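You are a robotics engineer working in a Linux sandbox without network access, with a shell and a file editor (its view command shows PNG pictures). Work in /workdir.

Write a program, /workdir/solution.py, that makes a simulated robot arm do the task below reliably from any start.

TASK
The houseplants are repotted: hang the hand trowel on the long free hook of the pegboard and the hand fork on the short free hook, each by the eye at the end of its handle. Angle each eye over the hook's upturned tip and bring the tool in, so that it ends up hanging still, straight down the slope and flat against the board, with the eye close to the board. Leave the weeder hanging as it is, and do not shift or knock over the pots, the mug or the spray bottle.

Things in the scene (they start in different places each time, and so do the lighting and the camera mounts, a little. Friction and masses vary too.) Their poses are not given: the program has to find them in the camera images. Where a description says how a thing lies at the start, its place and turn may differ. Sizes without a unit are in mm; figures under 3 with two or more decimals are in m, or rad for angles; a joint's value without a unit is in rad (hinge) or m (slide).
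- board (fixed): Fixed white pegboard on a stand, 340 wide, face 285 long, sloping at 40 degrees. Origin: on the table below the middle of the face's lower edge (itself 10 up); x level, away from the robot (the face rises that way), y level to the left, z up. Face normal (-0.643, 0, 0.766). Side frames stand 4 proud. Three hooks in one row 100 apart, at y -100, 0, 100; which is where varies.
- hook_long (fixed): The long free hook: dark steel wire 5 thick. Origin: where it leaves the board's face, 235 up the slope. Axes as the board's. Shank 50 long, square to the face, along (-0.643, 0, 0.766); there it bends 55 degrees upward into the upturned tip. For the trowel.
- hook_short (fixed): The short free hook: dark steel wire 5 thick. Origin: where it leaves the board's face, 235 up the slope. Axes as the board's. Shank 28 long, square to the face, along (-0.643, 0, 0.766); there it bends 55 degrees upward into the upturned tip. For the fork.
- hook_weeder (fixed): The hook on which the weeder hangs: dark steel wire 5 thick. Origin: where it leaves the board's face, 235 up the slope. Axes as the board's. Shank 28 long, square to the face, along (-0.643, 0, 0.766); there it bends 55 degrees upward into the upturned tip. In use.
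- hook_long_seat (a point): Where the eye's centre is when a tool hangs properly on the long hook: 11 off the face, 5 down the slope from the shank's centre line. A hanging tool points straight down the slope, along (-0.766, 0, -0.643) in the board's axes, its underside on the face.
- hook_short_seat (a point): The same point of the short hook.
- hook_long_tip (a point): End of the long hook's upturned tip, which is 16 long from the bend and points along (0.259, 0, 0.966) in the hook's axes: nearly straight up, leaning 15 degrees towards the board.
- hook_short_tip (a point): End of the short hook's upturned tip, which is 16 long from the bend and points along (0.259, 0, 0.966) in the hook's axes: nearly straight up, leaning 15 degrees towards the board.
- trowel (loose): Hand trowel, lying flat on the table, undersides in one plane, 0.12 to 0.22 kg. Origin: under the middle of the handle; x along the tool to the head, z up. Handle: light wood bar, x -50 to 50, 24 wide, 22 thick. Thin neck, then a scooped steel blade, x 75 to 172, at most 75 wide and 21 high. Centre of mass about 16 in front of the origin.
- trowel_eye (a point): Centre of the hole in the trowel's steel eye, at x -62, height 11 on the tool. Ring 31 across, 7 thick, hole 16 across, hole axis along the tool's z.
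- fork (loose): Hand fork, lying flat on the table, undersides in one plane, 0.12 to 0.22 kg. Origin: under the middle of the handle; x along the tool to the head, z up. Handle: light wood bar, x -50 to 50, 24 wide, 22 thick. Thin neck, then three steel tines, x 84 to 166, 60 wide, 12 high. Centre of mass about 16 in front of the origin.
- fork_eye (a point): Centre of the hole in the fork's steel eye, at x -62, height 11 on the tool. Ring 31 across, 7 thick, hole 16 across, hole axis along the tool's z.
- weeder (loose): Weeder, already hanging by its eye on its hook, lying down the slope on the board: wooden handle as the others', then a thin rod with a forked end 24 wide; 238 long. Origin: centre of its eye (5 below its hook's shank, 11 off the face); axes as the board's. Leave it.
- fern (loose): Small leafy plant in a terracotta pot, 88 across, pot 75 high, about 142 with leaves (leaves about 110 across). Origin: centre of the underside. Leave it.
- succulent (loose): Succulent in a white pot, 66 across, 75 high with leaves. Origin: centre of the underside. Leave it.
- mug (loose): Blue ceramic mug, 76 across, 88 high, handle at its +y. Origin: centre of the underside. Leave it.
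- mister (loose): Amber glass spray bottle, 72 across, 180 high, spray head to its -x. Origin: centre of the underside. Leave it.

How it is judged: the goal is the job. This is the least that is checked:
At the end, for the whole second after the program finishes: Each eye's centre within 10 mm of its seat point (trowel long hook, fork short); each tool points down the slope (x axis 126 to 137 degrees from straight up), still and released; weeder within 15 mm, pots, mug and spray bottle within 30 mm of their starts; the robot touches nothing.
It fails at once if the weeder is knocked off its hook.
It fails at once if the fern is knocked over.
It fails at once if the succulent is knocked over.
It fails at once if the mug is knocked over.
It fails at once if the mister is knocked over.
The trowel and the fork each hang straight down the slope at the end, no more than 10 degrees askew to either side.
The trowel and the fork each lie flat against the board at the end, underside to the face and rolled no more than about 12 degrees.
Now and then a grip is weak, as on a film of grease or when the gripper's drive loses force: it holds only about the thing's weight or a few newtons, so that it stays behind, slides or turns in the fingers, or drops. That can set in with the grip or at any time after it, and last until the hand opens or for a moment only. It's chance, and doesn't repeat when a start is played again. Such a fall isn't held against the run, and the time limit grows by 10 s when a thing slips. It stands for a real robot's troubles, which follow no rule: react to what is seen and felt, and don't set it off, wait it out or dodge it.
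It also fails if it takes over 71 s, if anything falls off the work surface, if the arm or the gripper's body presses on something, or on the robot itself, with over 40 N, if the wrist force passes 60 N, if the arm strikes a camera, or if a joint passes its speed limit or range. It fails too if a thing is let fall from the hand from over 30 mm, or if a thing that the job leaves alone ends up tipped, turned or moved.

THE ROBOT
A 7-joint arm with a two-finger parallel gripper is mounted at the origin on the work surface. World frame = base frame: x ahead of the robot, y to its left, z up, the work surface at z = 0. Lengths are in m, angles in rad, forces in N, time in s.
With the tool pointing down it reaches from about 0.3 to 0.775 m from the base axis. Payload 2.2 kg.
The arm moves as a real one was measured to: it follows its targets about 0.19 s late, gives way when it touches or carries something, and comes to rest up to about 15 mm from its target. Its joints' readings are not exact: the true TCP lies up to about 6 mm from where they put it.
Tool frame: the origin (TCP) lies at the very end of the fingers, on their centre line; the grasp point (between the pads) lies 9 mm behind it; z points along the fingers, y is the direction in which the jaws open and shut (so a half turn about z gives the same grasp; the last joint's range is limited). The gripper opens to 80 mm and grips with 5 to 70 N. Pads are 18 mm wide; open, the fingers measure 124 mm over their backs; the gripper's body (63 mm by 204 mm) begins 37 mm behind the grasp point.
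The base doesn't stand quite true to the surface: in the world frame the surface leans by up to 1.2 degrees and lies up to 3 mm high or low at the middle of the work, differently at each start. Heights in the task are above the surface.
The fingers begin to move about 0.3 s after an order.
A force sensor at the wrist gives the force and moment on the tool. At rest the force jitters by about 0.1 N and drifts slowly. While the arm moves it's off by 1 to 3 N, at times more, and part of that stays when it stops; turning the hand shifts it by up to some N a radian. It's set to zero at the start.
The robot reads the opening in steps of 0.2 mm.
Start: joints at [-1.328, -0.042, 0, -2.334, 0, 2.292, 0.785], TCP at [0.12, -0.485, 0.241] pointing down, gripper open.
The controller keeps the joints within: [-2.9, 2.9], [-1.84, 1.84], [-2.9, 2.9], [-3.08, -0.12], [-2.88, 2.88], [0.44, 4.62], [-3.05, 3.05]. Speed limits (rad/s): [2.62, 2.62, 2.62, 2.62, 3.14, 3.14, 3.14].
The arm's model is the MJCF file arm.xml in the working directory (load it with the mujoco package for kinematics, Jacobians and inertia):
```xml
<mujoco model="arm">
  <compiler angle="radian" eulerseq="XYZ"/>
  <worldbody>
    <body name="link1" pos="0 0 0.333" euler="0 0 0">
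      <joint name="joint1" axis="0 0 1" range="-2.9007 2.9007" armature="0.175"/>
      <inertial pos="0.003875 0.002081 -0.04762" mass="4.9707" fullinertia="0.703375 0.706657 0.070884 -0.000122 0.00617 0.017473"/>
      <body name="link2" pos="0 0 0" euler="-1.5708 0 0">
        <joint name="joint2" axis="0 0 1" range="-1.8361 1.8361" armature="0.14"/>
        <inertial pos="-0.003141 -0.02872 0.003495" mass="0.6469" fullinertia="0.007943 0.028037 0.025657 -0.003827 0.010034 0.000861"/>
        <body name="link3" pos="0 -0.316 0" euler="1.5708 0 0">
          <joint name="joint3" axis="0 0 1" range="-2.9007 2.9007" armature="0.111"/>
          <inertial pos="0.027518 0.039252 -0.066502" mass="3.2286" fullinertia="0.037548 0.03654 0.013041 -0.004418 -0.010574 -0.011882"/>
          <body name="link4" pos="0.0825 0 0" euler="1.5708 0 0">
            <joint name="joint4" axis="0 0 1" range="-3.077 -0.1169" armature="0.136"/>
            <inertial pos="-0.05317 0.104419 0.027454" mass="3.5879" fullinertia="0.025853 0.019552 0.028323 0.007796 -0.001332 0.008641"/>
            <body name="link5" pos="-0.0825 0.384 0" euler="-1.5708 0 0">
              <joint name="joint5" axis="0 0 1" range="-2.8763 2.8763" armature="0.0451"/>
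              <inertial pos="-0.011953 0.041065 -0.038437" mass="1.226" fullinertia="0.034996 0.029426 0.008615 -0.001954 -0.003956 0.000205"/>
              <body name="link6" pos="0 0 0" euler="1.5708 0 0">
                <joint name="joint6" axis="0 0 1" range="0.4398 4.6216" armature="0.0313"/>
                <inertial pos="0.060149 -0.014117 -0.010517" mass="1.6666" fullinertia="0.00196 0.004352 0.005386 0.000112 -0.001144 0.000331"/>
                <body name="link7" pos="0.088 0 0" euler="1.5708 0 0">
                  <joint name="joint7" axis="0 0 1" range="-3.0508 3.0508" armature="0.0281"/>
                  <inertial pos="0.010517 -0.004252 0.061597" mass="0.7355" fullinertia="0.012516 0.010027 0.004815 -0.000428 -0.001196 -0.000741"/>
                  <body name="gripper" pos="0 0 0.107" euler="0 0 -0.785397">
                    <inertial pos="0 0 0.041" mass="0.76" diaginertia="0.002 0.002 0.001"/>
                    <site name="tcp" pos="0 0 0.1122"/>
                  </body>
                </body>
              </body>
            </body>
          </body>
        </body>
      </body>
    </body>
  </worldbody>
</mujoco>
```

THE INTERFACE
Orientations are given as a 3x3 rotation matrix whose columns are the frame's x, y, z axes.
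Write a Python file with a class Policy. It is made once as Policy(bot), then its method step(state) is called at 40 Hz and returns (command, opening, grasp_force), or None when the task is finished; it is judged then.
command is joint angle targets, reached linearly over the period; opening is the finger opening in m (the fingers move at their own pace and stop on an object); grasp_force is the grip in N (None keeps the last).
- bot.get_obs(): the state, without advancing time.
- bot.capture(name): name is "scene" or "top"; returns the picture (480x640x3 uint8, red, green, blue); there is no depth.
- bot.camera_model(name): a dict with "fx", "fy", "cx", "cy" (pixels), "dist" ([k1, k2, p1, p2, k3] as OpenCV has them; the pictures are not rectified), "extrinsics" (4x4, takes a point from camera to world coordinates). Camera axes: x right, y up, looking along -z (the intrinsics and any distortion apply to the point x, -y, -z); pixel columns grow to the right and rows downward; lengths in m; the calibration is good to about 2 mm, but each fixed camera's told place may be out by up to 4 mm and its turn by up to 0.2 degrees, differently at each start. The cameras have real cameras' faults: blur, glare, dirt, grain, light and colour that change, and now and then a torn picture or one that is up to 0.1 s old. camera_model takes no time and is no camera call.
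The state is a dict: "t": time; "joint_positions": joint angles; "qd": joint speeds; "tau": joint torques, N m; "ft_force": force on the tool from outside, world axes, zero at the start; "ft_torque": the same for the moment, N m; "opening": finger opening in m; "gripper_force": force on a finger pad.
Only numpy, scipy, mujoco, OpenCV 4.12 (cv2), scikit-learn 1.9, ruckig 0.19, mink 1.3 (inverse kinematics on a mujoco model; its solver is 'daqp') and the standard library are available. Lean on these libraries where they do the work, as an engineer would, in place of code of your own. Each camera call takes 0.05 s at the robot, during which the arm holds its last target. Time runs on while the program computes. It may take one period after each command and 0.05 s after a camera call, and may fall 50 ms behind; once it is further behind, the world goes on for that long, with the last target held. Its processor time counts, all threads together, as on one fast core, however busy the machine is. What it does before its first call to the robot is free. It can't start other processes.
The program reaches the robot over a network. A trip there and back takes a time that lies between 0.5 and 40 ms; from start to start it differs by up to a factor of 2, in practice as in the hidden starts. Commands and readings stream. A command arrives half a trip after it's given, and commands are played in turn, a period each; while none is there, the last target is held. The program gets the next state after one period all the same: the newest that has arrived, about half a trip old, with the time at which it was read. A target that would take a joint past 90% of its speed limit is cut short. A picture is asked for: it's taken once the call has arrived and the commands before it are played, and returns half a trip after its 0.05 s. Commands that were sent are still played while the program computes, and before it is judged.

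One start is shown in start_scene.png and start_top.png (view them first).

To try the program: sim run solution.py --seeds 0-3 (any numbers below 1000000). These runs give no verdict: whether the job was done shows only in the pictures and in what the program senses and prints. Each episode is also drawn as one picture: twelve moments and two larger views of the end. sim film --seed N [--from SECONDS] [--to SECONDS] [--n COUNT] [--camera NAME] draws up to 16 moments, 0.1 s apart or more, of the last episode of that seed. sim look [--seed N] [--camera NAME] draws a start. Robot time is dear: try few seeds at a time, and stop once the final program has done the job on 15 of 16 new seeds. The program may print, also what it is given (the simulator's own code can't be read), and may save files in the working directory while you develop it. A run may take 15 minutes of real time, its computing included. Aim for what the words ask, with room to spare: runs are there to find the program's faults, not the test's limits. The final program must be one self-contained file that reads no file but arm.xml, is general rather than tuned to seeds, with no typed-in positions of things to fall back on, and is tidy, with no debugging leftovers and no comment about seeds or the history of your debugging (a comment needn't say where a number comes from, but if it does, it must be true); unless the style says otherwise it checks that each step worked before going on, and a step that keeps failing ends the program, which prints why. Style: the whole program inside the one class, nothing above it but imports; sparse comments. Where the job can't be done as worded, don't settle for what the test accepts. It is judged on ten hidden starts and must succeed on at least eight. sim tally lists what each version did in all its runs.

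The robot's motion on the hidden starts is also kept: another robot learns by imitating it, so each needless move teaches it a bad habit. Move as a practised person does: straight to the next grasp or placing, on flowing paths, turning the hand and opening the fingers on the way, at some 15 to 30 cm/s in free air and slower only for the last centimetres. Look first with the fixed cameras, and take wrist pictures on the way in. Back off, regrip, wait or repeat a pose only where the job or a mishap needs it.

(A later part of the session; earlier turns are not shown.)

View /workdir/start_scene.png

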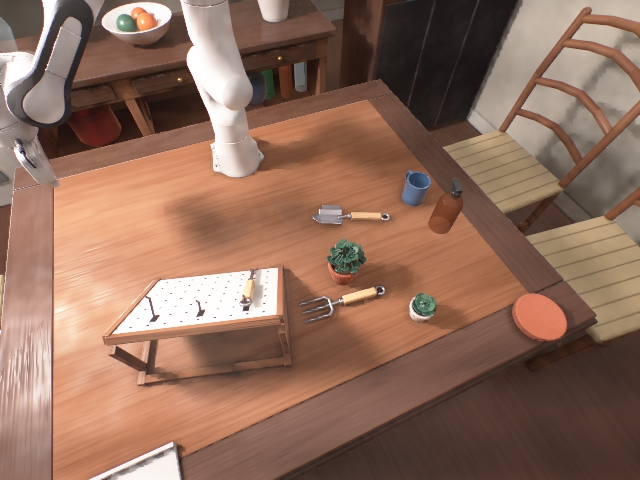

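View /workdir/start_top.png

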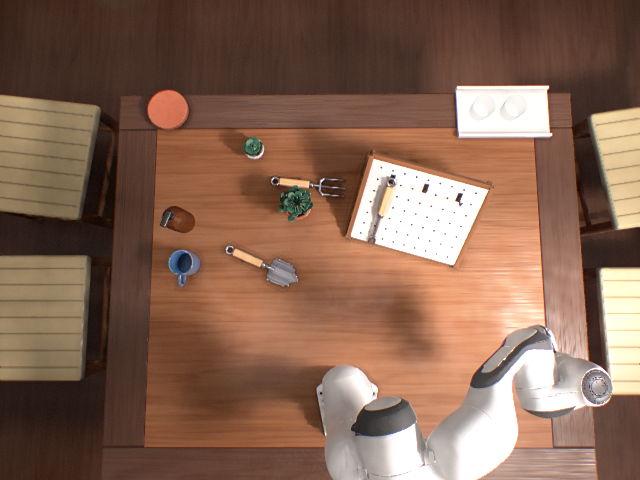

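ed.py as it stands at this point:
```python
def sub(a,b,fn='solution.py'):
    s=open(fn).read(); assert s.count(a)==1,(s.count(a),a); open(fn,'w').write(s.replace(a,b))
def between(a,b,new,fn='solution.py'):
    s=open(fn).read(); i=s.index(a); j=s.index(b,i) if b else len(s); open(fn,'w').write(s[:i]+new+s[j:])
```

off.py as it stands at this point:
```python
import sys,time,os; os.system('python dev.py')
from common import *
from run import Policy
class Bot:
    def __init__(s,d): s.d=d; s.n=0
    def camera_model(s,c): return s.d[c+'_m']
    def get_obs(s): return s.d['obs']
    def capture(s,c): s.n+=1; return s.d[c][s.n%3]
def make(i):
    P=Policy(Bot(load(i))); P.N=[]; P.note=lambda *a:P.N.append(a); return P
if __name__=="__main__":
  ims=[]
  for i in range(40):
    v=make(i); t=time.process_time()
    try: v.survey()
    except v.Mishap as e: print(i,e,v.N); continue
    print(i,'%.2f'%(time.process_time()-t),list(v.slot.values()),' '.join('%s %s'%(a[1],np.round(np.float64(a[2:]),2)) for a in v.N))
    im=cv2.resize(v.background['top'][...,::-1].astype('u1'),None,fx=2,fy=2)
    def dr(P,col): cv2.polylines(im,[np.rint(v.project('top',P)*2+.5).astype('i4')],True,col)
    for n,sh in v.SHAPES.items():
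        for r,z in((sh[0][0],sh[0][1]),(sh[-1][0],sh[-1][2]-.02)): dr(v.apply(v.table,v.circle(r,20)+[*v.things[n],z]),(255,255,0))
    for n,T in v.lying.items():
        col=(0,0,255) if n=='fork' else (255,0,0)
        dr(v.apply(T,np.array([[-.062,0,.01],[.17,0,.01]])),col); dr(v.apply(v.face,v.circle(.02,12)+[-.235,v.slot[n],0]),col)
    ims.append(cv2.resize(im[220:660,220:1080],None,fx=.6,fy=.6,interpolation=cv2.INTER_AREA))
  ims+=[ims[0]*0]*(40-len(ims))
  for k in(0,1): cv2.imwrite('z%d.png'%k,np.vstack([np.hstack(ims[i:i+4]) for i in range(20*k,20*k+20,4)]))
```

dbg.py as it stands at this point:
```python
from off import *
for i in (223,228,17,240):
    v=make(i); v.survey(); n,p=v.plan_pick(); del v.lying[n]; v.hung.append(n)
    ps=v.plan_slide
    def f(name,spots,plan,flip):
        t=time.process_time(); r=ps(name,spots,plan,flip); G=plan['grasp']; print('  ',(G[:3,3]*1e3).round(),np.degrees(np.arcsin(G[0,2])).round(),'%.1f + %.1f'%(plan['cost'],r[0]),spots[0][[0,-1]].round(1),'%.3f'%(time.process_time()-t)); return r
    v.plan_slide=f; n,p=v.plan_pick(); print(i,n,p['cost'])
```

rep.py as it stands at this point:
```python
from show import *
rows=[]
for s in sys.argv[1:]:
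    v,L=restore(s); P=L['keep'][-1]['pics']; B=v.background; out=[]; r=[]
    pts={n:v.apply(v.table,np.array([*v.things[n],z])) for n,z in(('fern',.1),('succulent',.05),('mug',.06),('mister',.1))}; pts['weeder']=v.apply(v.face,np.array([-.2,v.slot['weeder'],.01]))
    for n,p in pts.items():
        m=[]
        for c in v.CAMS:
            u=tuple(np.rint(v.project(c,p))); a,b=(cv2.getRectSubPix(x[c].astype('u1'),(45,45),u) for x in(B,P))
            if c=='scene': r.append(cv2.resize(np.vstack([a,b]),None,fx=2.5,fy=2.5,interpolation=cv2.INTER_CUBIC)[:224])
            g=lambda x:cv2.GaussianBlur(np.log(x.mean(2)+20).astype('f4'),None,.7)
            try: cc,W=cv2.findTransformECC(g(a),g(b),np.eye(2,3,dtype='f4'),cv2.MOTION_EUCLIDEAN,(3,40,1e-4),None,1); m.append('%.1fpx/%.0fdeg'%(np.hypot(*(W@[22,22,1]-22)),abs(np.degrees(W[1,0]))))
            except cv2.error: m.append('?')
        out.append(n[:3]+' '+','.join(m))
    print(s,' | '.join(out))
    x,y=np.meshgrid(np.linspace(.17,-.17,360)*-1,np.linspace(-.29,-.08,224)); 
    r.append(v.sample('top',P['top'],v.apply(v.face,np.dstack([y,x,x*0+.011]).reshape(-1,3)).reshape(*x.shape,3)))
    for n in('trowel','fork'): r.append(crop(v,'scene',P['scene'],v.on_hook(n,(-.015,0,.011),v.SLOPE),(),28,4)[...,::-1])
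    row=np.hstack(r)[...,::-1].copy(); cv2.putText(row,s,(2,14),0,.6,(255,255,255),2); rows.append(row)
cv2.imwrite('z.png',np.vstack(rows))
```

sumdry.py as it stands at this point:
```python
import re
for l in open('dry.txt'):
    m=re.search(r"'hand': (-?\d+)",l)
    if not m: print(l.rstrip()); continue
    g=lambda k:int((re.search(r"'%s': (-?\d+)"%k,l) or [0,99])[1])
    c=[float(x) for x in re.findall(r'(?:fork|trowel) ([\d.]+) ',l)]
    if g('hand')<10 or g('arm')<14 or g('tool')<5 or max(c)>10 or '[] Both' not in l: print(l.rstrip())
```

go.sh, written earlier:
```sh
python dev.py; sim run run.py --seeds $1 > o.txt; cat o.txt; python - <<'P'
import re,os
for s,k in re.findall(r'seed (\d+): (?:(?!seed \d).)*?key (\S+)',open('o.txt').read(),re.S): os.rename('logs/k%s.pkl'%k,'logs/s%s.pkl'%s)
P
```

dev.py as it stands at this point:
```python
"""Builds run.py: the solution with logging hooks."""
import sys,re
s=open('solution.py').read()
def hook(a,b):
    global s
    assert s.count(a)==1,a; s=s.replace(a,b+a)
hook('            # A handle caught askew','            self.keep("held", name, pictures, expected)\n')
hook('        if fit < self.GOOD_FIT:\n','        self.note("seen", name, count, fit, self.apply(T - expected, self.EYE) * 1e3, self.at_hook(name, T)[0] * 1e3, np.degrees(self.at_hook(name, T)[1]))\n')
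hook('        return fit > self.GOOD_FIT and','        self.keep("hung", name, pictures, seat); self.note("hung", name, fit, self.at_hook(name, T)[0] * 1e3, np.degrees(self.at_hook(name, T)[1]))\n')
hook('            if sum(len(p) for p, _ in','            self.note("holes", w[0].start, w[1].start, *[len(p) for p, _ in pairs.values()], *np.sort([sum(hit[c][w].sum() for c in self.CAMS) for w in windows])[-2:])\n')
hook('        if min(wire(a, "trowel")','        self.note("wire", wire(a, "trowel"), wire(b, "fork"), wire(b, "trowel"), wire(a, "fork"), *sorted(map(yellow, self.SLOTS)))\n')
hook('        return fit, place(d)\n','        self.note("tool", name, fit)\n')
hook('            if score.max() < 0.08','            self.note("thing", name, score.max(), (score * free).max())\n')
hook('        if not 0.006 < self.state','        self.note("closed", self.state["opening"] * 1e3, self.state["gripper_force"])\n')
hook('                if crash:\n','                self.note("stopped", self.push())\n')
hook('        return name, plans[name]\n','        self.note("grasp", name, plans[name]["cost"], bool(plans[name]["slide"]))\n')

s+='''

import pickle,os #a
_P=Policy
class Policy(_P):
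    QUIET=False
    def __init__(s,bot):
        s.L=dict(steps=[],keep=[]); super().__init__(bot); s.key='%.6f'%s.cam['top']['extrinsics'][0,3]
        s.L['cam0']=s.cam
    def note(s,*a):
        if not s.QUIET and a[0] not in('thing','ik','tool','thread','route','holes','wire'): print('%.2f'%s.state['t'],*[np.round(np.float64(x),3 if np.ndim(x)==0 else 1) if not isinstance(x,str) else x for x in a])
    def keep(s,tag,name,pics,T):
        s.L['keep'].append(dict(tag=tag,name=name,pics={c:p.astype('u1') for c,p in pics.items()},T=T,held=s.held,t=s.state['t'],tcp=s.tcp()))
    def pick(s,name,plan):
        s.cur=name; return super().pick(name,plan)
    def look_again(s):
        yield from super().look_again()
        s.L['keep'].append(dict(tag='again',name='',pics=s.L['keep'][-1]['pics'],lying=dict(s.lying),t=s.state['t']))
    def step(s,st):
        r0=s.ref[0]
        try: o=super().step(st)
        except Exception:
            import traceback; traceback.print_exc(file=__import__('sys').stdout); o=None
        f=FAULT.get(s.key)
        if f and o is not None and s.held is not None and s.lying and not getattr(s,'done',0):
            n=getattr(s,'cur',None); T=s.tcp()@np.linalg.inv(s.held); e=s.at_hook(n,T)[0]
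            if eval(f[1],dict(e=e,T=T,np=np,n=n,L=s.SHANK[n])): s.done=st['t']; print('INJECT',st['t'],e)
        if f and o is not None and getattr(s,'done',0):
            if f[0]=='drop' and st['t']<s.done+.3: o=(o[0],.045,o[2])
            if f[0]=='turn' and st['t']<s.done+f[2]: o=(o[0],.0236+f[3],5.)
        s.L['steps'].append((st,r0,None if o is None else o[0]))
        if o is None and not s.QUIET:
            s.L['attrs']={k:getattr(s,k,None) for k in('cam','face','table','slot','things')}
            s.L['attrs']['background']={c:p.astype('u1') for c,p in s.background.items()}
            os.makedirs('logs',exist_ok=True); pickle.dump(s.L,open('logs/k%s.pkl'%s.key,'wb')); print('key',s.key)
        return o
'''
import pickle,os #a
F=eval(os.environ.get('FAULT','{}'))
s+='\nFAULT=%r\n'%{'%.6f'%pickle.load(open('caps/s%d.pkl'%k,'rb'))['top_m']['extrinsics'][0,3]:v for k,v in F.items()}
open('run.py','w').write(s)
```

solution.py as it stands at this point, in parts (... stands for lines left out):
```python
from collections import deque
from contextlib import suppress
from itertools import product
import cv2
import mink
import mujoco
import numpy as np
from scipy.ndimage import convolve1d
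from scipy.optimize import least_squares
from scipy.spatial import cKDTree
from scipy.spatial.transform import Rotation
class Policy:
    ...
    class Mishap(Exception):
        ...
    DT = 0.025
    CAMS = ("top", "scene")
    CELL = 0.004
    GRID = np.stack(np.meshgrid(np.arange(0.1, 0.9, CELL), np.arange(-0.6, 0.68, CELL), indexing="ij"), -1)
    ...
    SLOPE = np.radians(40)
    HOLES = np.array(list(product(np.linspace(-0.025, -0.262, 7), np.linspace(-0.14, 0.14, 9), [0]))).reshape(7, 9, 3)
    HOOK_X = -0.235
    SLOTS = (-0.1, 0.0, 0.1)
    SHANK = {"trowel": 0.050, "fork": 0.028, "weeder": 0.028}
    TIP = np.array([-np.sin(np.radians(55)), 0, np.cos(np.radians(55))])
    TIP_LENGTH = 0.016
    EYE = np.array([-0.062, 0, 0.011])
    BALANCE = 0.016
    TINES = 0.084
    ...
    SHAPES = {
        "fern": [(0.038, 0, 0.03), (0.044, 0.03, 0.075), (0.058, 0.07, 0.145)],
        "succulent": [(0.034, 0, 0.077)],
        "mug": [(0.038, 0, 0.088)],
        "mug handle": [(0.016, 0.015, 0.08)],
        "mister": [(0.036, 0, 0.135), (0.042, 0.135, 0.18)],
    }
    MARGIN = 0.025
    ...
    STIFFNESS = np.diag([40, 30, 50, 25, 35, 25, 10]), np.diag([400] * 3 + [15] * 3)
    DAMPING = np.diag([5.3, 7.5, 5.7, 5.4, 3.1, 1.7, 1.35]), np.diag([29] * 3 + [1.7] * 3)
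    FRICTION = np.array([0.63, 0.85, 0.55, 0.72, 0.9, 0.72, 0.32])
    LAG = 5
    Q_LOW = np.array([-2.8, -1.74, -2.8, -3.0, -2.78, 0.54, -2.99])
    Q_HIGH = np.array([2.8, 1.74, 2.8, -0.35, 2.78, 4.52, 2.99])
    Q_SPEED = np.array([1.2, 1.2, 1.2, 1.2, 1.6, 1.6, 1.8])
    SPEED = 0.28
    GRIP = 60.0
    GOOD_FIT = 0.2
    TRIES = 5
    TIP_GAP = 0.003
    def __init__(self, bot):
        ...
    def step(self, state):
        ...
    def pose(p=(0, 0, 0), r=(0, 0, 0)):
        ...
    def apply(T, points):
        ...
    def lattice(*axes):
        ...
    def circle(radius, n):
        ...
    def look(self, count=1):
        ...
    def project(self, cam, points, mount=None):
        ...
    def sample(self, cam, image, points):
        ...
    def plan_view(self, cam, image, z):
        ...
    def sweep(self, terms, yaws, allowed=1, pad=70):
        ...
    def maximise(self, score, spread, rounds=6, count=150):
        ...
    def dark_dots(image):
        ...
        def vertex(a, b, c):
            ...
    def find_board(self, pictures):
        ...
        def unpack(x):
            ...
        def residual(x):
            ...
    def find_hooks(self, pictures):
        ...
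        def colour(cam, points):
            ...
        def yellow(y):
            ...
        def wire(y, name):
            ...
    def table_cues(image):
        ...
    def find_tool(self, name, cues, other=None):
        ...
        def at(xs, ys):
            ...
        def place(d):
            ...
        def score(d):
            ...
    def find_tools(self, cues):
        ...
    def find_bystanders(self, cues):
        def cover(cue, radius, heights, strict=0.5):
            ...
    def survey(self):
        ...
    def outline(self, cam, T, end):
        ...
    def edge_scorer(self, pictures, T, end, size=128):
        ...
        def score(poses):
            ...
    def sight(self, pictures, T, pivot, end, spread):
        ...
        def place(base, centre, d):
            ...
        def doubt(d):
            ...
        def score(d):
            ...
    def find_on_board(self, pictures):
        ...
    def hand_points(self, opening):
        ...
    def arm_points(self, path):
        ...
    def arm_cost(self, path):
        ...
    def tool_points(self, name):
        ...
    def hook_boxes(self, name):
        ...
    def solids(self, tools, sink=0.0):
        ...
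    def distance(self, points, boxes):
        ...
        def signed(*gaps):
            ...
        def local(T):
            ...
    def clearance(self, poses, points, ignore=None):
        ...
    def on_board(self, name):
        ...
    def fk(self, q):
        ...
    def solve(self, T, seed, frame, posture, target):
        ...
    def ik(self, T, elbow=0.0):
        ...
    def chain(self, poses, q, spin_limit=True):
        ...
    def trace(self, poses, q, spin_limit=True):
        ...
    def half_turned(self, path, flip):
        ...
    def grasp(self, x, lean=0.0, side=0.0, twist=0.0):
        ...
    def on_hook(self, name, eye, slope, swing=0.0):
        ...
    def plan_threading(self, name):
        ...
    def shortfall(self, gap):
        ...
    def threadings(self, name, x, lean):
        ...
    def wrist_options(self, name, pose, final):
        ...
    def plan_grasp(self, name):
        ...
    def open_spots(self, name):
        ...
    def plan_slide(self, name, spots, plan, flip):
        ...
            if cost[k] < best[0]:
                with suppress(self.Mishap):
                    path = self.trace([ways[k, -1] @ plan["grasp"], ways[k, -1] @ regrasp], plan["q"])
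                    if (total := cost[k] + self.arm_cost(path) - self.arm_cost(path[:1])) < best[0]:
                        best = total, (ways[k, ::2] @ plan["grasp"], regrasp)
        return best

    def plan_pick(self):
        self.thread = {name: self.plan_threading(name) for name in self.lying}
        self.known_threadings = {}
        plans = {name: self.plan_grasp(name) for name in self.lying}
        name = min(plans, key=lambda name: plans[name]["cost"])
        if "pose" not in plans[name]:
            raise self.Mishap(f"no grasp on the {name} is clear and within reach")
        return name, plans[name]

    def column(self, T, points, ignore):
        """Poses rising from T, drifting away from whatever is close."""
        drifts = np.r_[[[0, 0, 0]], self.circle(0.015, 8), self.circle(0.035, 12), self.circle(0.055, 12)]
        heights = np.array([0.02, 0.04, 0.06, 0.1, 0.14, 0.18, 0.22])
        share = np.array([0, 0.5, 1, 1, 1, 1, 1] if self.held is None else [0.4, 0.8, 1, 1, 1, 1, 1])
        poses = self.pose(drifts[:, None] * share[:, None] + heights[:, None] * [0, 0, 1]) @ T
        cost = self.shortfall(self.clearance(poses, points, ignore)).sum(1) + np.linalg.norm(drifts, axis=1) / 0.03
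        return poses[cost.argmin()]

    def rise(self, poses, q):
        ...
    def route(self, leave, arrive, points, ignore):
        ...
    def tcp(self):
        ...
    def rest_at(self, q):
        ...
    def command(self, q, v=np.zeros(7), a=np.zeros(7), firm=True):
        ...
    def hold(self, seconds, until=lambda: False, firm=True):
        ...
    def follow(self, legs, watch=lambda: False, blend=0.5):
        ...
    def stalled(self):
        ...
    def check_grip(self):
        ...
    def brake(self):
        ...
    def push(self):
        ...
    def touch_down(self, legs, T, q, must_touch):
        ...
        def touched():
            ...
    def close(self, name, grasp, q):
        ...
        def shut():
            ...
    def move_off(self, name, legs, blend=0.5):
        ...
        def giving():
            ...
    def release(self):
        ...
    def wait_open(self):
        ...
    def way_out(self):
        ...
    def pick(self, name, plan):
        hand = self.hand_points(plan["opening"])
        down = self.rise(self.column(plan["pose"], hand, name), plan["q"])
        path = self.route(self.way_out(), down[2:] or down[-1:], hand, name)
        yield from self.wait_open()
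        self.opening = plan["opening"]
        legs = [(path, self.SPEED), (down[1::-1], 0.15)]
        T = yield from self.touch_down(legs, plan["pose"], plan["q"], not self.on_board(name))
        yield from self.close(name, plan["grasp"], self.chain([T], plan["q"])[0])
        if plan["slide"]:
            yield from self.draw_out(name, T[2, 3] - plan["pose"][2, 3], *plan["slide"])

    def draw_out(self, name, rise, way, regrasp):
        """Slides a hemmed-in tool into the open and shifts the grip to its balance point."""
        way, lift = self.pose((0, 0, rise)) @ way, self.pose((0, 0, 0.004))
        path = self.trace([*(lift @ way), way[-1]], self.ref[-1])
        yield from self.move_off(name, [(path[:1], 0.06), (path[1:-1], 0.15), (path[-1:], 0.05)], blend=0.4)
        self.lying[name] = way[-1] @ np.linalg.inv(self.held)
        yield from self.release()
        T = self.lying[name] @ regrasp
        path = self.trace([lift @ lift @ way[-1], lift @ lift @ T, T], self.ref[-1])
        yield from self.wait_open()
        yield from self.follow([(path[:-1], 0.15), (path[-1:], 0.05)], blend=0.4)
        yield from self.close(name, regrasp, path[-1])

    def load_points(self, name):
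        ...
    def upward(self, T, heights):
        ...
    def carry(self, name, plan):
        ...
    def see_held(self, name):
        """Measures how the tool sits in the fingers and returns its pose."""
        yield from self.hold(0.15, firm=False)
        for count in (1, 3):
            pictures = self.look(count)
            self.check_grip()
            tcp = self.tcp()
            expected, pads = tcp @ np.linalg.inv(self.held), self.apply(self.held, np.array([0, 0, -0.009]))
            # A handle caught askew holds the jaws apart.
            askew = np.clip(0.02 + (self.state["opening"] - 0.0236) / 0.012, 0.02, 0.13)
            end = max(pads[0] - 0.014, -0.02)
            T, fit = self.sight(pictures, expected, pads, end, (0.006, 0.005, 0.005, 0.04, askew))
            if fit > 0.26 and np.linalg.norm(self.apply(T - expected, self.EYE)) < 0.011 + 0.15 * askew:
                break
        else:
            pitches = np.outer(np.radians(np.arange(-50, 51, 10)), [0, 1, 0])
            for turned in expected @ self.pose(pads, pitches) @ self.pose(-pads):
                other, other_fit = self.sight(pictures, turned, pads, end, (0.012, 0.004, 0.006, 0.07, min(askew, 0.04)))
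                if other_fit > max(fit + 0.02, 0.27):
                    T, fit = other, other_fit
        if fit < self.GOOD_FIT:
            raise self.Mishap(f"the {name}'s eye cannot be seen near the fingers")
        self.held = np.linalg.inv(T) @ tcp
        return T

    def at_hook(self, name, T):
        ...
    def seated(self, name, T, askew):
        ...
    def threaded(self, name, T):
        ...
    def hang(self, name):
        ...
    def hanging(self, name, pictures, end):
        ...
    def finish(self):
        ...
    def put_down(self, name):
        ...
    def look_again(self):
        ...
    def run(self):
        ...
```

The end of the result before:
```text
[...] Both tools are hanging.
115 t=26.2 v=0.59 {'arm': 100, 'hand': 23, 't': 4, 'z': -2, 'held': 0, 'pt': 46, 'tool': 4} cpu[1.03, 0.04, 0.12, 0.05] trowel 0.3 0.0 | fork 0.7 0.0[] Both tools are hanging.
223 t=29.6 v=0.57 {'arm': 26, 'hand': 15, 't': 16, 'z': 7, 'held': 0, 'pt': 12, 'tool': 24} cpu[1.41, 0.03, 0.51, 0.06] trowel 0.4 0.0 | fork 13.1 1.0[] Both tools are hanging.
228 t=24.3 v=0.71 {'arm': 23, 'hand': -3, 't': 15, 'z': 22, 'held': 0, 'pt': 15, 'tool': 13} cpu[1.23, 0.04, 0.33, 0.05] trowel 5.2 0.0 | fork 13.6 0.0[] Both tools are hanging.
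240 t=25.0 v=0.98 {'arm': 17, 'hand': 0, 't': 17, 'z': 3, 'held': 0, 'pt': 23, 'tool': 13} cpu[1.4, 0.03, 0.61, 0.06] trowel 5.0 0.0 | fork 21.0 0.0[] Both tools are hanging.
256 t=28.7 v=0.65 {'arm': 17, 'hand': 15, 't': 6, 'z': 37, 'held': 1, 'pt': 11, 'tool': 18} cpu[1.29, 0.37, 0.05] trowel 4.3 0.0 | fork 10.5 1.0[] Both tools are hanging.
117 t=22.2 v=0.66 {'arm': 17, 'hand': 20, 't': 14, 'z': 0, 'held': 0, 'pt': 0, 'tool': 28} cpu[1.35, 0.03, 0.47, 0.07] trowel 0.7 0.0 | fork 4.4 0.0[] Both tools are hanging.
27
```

```bash
cd /workdir && export OMP_NUM_THREADS=1 && cp solution.py sol_before_push.py && python - <<'P'
from ed import sub,between
sub('''    def plan_pick(self):''','''    def plan_push(self, name):
        """For a tool in a lane too narrow for a grasp: with the hand lengthwise, the fingers swing its handle aside."""
        tool, body, fingers = self.lying[name], self.tool_points(name), self.hand_points(0.056)
        x, side, lean, pivot, travel = self.lattice([-0.03, -0.012], [-1, 1], np.radians([0, 12, 24]),
                                                    [0.1, 0.15, 0.4], [0.03, 0.05, 0.07, 0.09]).T
        beside = self.pose(np.c_[x, side * (0.022 + 0.008 * lean), 0 * x], np.outer(side, [0, 0, -np.pi / 2]))
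        turns = side * (np.outer([0, 0.25, 0.5, 0.75, 1, 0.9], travel + 0.009) - 0.009) / (pivot - x)
        centre = np.outer(pivot, [1, 0, 0])
        ways = tool @ self.pose(centre, turns[..., None] * [0, 0, 1]) @ self.pose(-centre)
        poses = ways @ beside @ self.grasp(0, lean)
        swept, crowded = (self.shortfall(self.clearance(T, body, name).min(0) + 0.008) for T in (ways[1:], tool[None]))
        room = self.shortfall(self.clearance(ways[-2, :, None] @ self.grasp([-0.062, 0.016, 0.044]), fingers, name))
        cost = self.shortfall(self.clearance(poses, fingers, name).min(0)) + np.maximum(swept - crowded, 0)
        cost += (room + [6, 0, 1]).min(1) + travel / 0.05
        plans = [dict(cost=np.inf)]
        for k, flip in product(np.argsort(cost)[:5], (0, 1)):
            with suppress(self.Mishap):
                path = [self.ik(poses[0, k])]
                path = self.half_turned(path + self.chain(poses[1:, k], path[0], spin_limit=False), flip)
                if path is not None:
                    sweep = poses[:, k] @ self.pose(r=(0, 0, np.pi * flip))
                    total = cost[k] + self.arm_cost(path) + 0.1 * abs(path[0, 6] - self.ref[-1][6])
                    plans.append(dict(cost=total, pose=sweep[0], q=path[0], opening=0.056, sweep=sweep))
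        return min(plans, key=lambda plan: plan["cost"])

    def plan_pick(self):''')
sub('''        if "pose" not in plans[name]:''','''        if plans[name]["cost"] > 13 and not self.on_board(name):
            push = self.plan_push(name)
            if push["cost"] < plans[name]["cost"] - 4:
                return name, push
        if "pose" not in plans[name]:''')
sub('''        yield from self.close(name, plan["grasp"], self.chain([T], plan["q"])[0])
        if plan["slide"]:
            yield from self.draw_out(name, T[2, 3] - plan["pose"][2, 3], *plan["slide"])
''','''        level = self.pose((0, 0, T[2, 3] - plan["pose"][2, 3]))
        if "sweep" in plan:
            yield from self.follow([(self.trace(level @ plan["sweep"], self.ref[-1]), 0.08)], blend=0.3)
            raise self.Mishap(f"the {name} was boxed in and had to be pushed aside")
        yield from self.close(name, plan["grasp"], self.chain([T], plan["q"])[0])
        if plan["slide"]:
            way, regrasp = plan["slide"]
            yield from self.draw_out(name, level @ way, regrasp)
''')
sub("def draw_out(self, name, rise, way, regrasp):","def draw_out(self, name, way, regrasp):")
sub("        way, lift = self.pose((0, 0, rise)) @ way, self.pose((0, 0, 0.004))\n","        lift = self.pose((0, 0, 0.004))\n")
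P
cat > dbg.py <<'P'
from off import *
for i in (113,240,17,228,110,223,23):
    v=make(i); v.survey(); n,p=v.plan_pick(); del v.lying[n]; v.hung.append(n); n,=v.lying
    v.thread={n:v.plan_threading(n)}; v.known_threadings={}; g=v.plan_grasp(n); t=time.process_time(); p=v.plan_push(n); t=time.process_time()-t
    if 'sweep' not in p: print(i,'none'); continue
    S=p['sweep']; L=np.linalg.inv(v.lying[n])@S; hg=v.clearance(S,v.hand_points(.056),n)
    tot=np.linalg.norm(S[4,:3,3]-S[0,:3,3]); d=S[4]@np.linalg.inv(S[0]); T0=v.lying[n]; 
    back=v.pose((S[1,:3,3]-S[0,:3,3])/np.linalg.norm(S[1,:3,3]-S[0,:3,3])*-.009); v.lying[n]=d@back@T0
    print(i,n,'grasp %.1f push %.1f'%(g['cost'],p['cost']),'start',(L[0,:3,3]*1e3).round(),'lean',np.degrees(np.arccos(-L[0,2,2])).round(),'travel %.0f turn %.0f'%(tot*1e3,np.degrees(np.arctan2(d[1,0],d[0,0]))),'gaps',(hg*1e3).round(),'tool gap %.0f -> %.0f'%tuple(1e3*v.clearance(T,v.tool_points(n),n) for T in(T0,v.lying[n])),'after %.1f'%v.plan_grasp(n)['cost'],'cpu %.2f'%t)
P
python dbg.py
```

```text
113 fork grasp 22.0 push 27.1 start [-28.  34.   5.] lean 12.0 travel 60 turn 26 gaps [ 3. 13. 12.  8.  3.  5.] tool gap -4 -> 15 after 6.9 cpu 0.07
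240 fork grasp 21.0 push 21.3 start [-29. -31.   3.] lean 0.0 travel 39 turn -5 gaps [19. 29. 33. 24. 15. 18.] tool gap 38 -> 12 after 16.4 cpu 0.07
17 trowel grasp 17.4 push 89.0 start [-11. -38.   7.] lean 24.0 travel 79 turn -11 gaps [-14.   5.  14.  12. -13.  -3.] tool gap 25 -> 20 after 21.4 cpu 0.06
228 fork grasp 13.6 push 55.7 start [-10. -38.   7.] lean 24.0 travel 79 turn -28 gaps [-14.   7.  18.  34.  26.  29.] tool gap 26 -> 23 after 11.4 cpu 0.07
110 fork grasp 15.5 push 45.2 start [-10.  31.   3.] lean nan travel 98 turn 51 gaps [-13.  -7.  12.  21.  10.  10.] tool gap 33 -> 52 after 0.7 cpu 0.08
223 fork grasp 13.1 push 29.4 start [ -9. -38.   7.] lean 24.0 travel 60 turn -30 gaps [17. 26. 29. 30. 31. 32.] tool gap 36 -> 29 after 0.4 cpu 0.07
23 trowel grasp 12.6 push 66.2 start [-11. -35.   5.] lean 12.0 travel 99 turn -14 gaps [-19.  -3.  20.  15. -15.  -3.] tool gap 27 -> 7 after 8.6 cpu 0.06
/workdir/dbg.py:9: RuntimeWarning: invalid value encountered in arccos
  print(i,n,'grasp %.1f push %.1f'%(g['cost'],p['cost']),'start',(L[0,:3,3]*1e3).round(),'lean',np.degrees(np.arccos(-L[0,2,2])).round(),'travel %.0f turn %.0f'%(tot*1e3,np.degrees(np.arctan2(d[1,0],d[0,0]))),'gaps',(hg*1e3).round(),'tool gap %.0f -> %.0f'%tuple(1e3*v.clearance(T,v.tool_points(n),n) for T in(T0,v.lying[n])),'after %.1f'%v.plan_grasp(n)['cost'],'cpu %.2f'%t)
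```

```bash
cd /workdir && export OMP_NUM_THREADS=1 && python - <<'P'
from ed import sub
sub('''        tool, body, fingers = self.lying[name], self.tool_points(name), self.hand_points(0.056)
        x, side, lean, pivot, travel = self.lattice([-0.03, -0.012], [-1, 1], np.radians([0, 12, 24]),
                                                    [0.1, 0.15, 0.4], [0.03, 0.05, 0.07, 0.09]).T
''','''        tool, body, fingers = self.lying[name], self.tool_points(name), self.hand_points(0.056)
        x, side, lean, pivot, travel = self.lattice([-0.056, -0.04, -0.02], [-1, 1], np.radians([0, 12, 24]),
                                                    [0.1, 0.14], [0.03, 0.045, 0.06, 0.08]).T
''')
sub("opening=0.056, sweep=sweep","opening=0.02, sweep=sweep")
P
sed -i 's/113,240,17,228,110,223,23/113,240,223/' dbg.py; python dbg.py
```

```text
113 fork grasp 22.0 push 24.7 start [-54.  34.   5.] lean 12.0 travel 69 turn 25 gaps [ 5. 14. 21. 28. 23. 25.] tool gap -4 -> 15 after 6.2 cpu 0.07
240 fork grasp 21.0 push 30.6 start [-39. -31.   3.] lean nan travel 39 turn -12 gaps [15. 29. 34. 27. 20. 23.] tool gap 38 -> 18 after 18.5 cpu 0.08
223 fork grasp 13.1 push 38.3 start [-17. -38.   7.] lean 24.0 travel 70 turn -33 gaps [18. 26. 29. 33. 18. 30.] tool gap 36 -> 28 after 0.0 cpu 0.11
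/workdir/dbg.py:9: RuntimeWarning: invalid value encountered in arccos
  print(i,n,'grasp %.1f push %.1f'%(g['cost'],p['cost']),'start',(L[0,:3,3]*1e3).round(),'lean',np.degrees(np.arccos(-L[0,2,2])).round(),'travel %.0f turn %.0f'%(tot*1e3,np.degrees(np.arctan2(d[1,0],d[0,0]))),'gaps',(hg*1e3).round(),'tool gap %.0f -> %.0f'%tuple(1e3*v.clearance(T,v.tool_points(n),n) for T in(T0,v.lying[n])),'after %.1f'%v.plan_grasp(n)['cost'],'cpu %.2f'%t)
```

```bash
cd /workdir && export OMP_NUM_THREADS=1 && cp solution.py /tmp/s.py && python - <<'P'
from ed import sub
sub("np.radians([0, 12, 24]),\n","np.radians([0, 12, 20, 28]),\n")
sub('''                    plans.append(dict(cost=total''','''                    print(x[k],np.degrees(lean[k]),pivot[k],travel[k],cost[k].round(1),self.arm_cost(path),(self.clearance(poses[:,k],fingers,name)*1e3).round())
                    plans.append(dict(cost=total''')
P
sed -i 's/113,240,223/113,/' dbg.py; python dbg.py; cp /tmp/s.py solution.py
```

```text
-0.056 28.0 0.1 0.06 10.8 28.6357 [15. 25. 27. 20. 14. 16.]
-0.056 20.0 0.1 0.06 12.8 19.167267 [11. 19. 27. 24. 17. 20.]
-0.056 20.0 0.1 0.06 12.8 19.167267 [11. 19. 27. 24. 17. 20.]
-0.056 20.0 0.1 0.08 14.0 20.12471 [11. 22. 26. 18. 10. 13.]
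-0.056 20.0 0.1 0.08 14.0 20.12471 [11. 22. 26. 18. 10. 13.]
-0.056 28.0 0.14 0.06 14.8 27.8313 [14. 26. 28. 23. 17. 20.]
-0.056 28.0 0.1 0.045 16.2 28.43932 [15. 23. 30. 25. 20. 22.]
113 fork grasp 22.0 push 32.1 start [-54.  37.   6.] lean 20.0 travel 70 turn 25 gaps [11. 19. 27. 24. 17. 20.] tool gap -4 -> 15 after 6.3 cpu 0.11
```

```bash
cd /workdir && export OMP_NUM_THREADS=1 && python - <<'P'
from ed import sub,between
sub("np.radians([0, 12, 24]),\n","np.radians([0, 12, 20]),\n")
between('''        plans = [dict(cost=np.inf)]''','''    def column''','''        plans = [dict(cost=30)]
        for k, elbow in product(np.argsort(cost)[:6], (0, -0.7, 0.7)):
            with suppress(self.Mishap):
                path = self.chain(poses[:, k], self.ik(poses[0, k], elbow), spin_limit=False)
                for flip in (0, 1):
                    if (turned := self.half_turned(path, flip)) is not None:
                        sweep = poses[:, k] @ self.pose(r=(0, 0, np.pi * flip))
                        total = cost[k] + self.arm_cost(path) + 0.1 * np.abs(turned[0] - self.ref[-1]).sum()
                        plans.append(dict(cost=total, pose=sweep[0], q=turned[0], opening=0.02, sweep=sweep))
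        return min(plans, key=lambda plan: plan["cost"])

    def plan_pick(self):
        self.thread = {name: self.plan_threading(name) for name in self.lying}
        self.known_threadings = {}
        for planner in (self.plan_grasp, self.plan_push):
            plans = {name: planner(name) for name in self.lying}
            name = min(plans, key=lambda name: plans[name]["cost"])
            if "pose" in plans[name]:
                return name, plans[name]
        raise self.Mishap(f"no grasp on the {name} is clear and within reach")

''')
sub('''            raise self.Mishap(f"the {name} was boxed''','''            self.opening = 0.056
            raise self.Mishap(f"the {name} was boxed''')
s=open('dev.py').read()
s=s.replace("""hook('        return name, plans[name]\\n','        self.note("grasp", name, plans[name]["cost"], bool(plans[name]["slide"]))""","""hook('                return name, plans[name]\\n','                self.note("grasp", name, plans[name]["cost"], bool(plans[name].get("slide")))""")
open('dev.py','w').write(s)
P
python dbg.py; python dry.py 113 | cut -c1-250; bash go.sh 113,117; sim tally | tail -2; python rep.py 113 117
```

```text
113 fork grasp 22.0 push 17.3 start [-54.  37.   6.] lean 20.0 travel 70 turn 25 gaps [11. 19. 27. 24. 17. 20.] tool gap -4 -> 15 after 6.3 cpu 0.07
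113 t=23.5 v=0.70 {'arm': 7, 'hand': 8, 't': 18, 'z': 3, 'held': 0, 'pt': 2, 'tool': 48} cpu[0.72, 0.03, 0.3, 0.03, 0.12] trowel 1.6 0.0 | fork 17.4 0.0[] 19.2 s: the fork was boxed in and had to be pushed aside
Both tools are hanging.

seed 113: ran (41.02 s, 1.08 s of it while the program computed)
  peaks (forces smoothed over 0.04 s; joint_speed as a share of its limit): {'wrist_N': 8.72, 'joint_speed': 0.48}
  printed:
    0.48 grasp trowel 1.631 0.0
    5.83 stopped [-2.5 -0.6  5.9]
    6.60 closed 23.634 59.772
    10.64 seen trowel 1.0 0.414 [-1.4  1.3 -1.8] [-26.2  -1.2  70. ] [ -0.1 -21.    0.2]
    13.56 seen trowel 1.0 0.323 [-0.1  0.5  1.7] [ 2.8 -0.8 12.7] [-0.1  2.6 -1.5]
    13.58 grasp fork 17.373 0.0
    18.51 stopped [-2.3  0.5  5.4]
    19.8 s: the fork was boxed in and had to be pushed aside
    24.66 hung fork 0.028 [ 5.2 -0.5 10.8] [ 0.  -0.1  0.6]
    24.66 grasp fork 5.29 1.0
    29.00 stopped [-4.6 -0.6  9.6]
    29.77 closed 23.634 59.415
    33.02 closed 23.634 59.656
    35.39 seen fork 1.0 0.367 [ 0.4  6.1 -0.7] [-28.7  -4.2  49.9] [  0.  -21.3   0.5]
    37.93 seen fork 1.0 0.324 [-2.7 -3.  -1.4] [ 4.5  3.7 12.6] [0.1 0.3 0.2]
    39.60 hung trowel 0.357 [ 4.9 -0.  11.3] [ 0.   0.5 -4.1]
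    39.60 hung fork 0.342 [ 6.6  0.  10.9] [-0.   0.2  1.9]
    Both tools are hanging.
    key 0.339928
seed 117: ran (27.67 s, 1.8 s of it while the program computed)
  peaks (forces smoothed over 0.04 s; joint_speed as a share of its limit): {'wrist_N': 9.94, 'joint_speed': 0.42}
  printed:
    0.43 grasp trowel 0.667 0.0
    5.78 stopped [-5.4 -2.9 10.8]
    6.55 closed 23.868 58.884
    9.68 seen trowel 1.0 0.388 [-2.   8.3 -0.4] [-25.8  -7.7  73.2] [ -0.5 -21.2   2.8]
    12.58 seen trowel 1.0 0.334 [-3.2 -1.  -2. ] [ 6.2  1.7 12.2] [ 0.1 -0.6  1.1]
    12.61 grasp fork 4.436 0.0
    15.31 stopped [-4.5 -0.3  8.7]
    16.31 closed 25.506 53.917
    20.32 seen fork 3.0 0.313 [ 4.4 37.5 -3.7] [-21.4 -38.9  48.3] [ -3.7 -20.7  19. ]
    21.82 seen fork 1.0 0.352 [-0.8  3.8  2.6] [-28.9  -4.8  51. ] [ -1.1 -19.9   4.2]
    24.56 seen fork 1.0 0.352 [-2.5 -2.1  1.8] [ 3.4  1.9 14. ] [ 0.   0.1 -1.1]
    26.26 hung trowel 0.385 [ 6.8 -0.2 10.3] [0.  0.2 2.1]
    26.26 hung fork 0.365 [ 6.3  0.2 10.6] [ 0.   0.5 -3.6]
    Both tools are hanging.
    key 0.349854
seed 113 drawn, picture: /workdir/pics/film_157_113.png
seed 117 drawn, picture: /workdir/pics/film_157_117.png
2 run
version 17, run.py: 2 runs, on seeds 113,117; peak wrist force 10 N, highest fall 1 mm, largest shift of a thing to be left alone 0 mm
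The program as it stands hasn't run.
113 fer 0.4px/1deg,0.7px/3deg | suc 9.6px/5deg,0.0px/0deg | mug 0.1px/1deg,0.7px/2deg | mis 0.0px/0deg,0.1px/0deg | wee 1.1px/5deg,1.4px/3deg
117 fer 2.5px/8deg,0.2px/0deg | suc 8.1px/2deg,? | mug 0.1px/0deg,0.0px/0deg | mis 0.0px/0deg,0.0px/0deg | wee 0.6px/0deg,1.0px/1deg
```

```bash
cd /workdir && export OMP_NUM_THREADS=1 && sed -i 's|/ 0.012, 0.02, 0.13)|/ 0.012, 0.02, 0.19)|' solution.py && grep -n "askew = " solution.py && python -m pyflakes solution.py; awk 'length>125{print NR}' solution.py; python dry.py | grep -v '^$' | cut -c1-230 > dry.txt; grep -c "Both tools" dry.txt; python sumdry.py; sim film --seed 113 --from 17 --to 35 --n 16 --camera scene
```

View /workdir/pics/film_157_113.png

```text
1021:            askew = np.clip(0.02 + (self.state["opening"] - 0.0236) / 0.012, 0.02, 0.19)
108
11 t=32.9 v=0.59 {'arm': 20, 'hand': 20, 't': 4, 'z': 13, 'held': 0, 'pt': 1, 'tool': 43} cpu[1.44, 0.5, 0.03] trowel 7.3 1.0 | fork 10.5 1.0[] Both tools are hanging.
13 t=22.9 v=0.63 {'arm': 26, 'hand': 19, 't': 16, 'z': 42, 'held': 1, 'pt': 27, 'tool': 3} cpu[1.06, 0.05, 0.12, 0.04] fork 0.0 0.0 | trowel 0.7 0.0[] Both tools are hanging.
16 t=25.6 v=0.60 {'arm': 10, 'hand': 19, 't': 18, 'z': 1, 'held': 0, 'pt': 23, 'tool': 23} cpu[0.72, 0.04, 0.17] fork 0.0 0.0 | trowel 2.9 0.0[] Both tools are hanging.
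17 t=28.0 v=0.84 {'arm': 23, 'hand': 4, 't': 16, 'z': 5, 'held': 0, 'pt': 25, 'tool': 17} cpu[1.09, 0.05, 0.27] fork 4.9 0.0 | trowel 17.4 1.0[] Both tools are hanging.
23 t=23.0 v=0.69 {'arm': 44, 'hand': 8, 't': 12, 'z': 13, 'held': 0, 'pt': 10, 'tool': 9} cpu[0.87, 0.34, 0.07] fork 0.0 0.0 | trowel 12.6 0.0[] Both tools are hanging.
110 t=27.5 v=0.63 {'arm': 20, 'hand': 13, 't': 20, 'z': 38, 'held': 1, 'pt': 23, 'tool': 0} cpu[1.84, 0.54] trowel 7.5 1.0 | fork 15.5 0.0[] Both tools are hanging.
113 t=23.5 v=0.70 {'arm': 7, 'hand': 8, 't': 18, 'z': 3, 'held': 0, 'pt': 2, 'tool': 48} cpu[1.0, 0.05, 0.31, 0.04, 0.1] trowel 1.6 0.0 | fork 17.4 0.0[] 19.2 s: the fork was boxed in and had to be pushed aside
Both tools are hanging.
115 t=26.2 v=0.59 {'arm': 100, 'hand': 23, 't': 4, 'z': -2, 'held': 0, 'pt': 46, 'tool': 4} cpu[0.95, 0.03, 0.14, 0.04] trowel 0.3 0.0 | fork 0.7 0.0[] Both tools are hanging.
223 t=29.6 v=0.57 {'arm': 26, 'hand': 15, 't': 16, 'z': 7, 'held': 0, 'pt': 12, 'tool': 24} cpu[0.87, 0.42, 0.05] trowel 0.4 0.0 | fork 13.1 1.0[] Both tools are hanging.
228 t=24.3 v=0.71 {'arm': 23, 'hand': -3, 't': 15, 'z': 22, 'held': 0, 'pt': 15, 'tool': 13} cpu[1.26, 0.05, 0.26, 0.05] trowel 5.2 0.0 | fork 13.6 0.0[] Both tools are hanging.
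240 t=25.0 v=0.98 {'arm': 17, 'hand': 0, 't': 17, 'z': 3, 'held': 0, 'pt': 23, 'tool': 13} cpu[1.48, 0.04, 0.71, 0.07] trowel 5.0 0.0 | fork 21.0 0.0[] Both tools are hanging.
256 t=28.7 v=0.65 {'arm': 17, 'hand': 15, 't': 6, 'z': 37, 'held': 1, 'pt': 11, 'tool': 18} cpu[1.36, 0.44, 0.05] trowel 4.3 0.0 | fork 10.5 1.0[] Both tools are hanging.
picture: /workdir/pics/part_4_113.png
```

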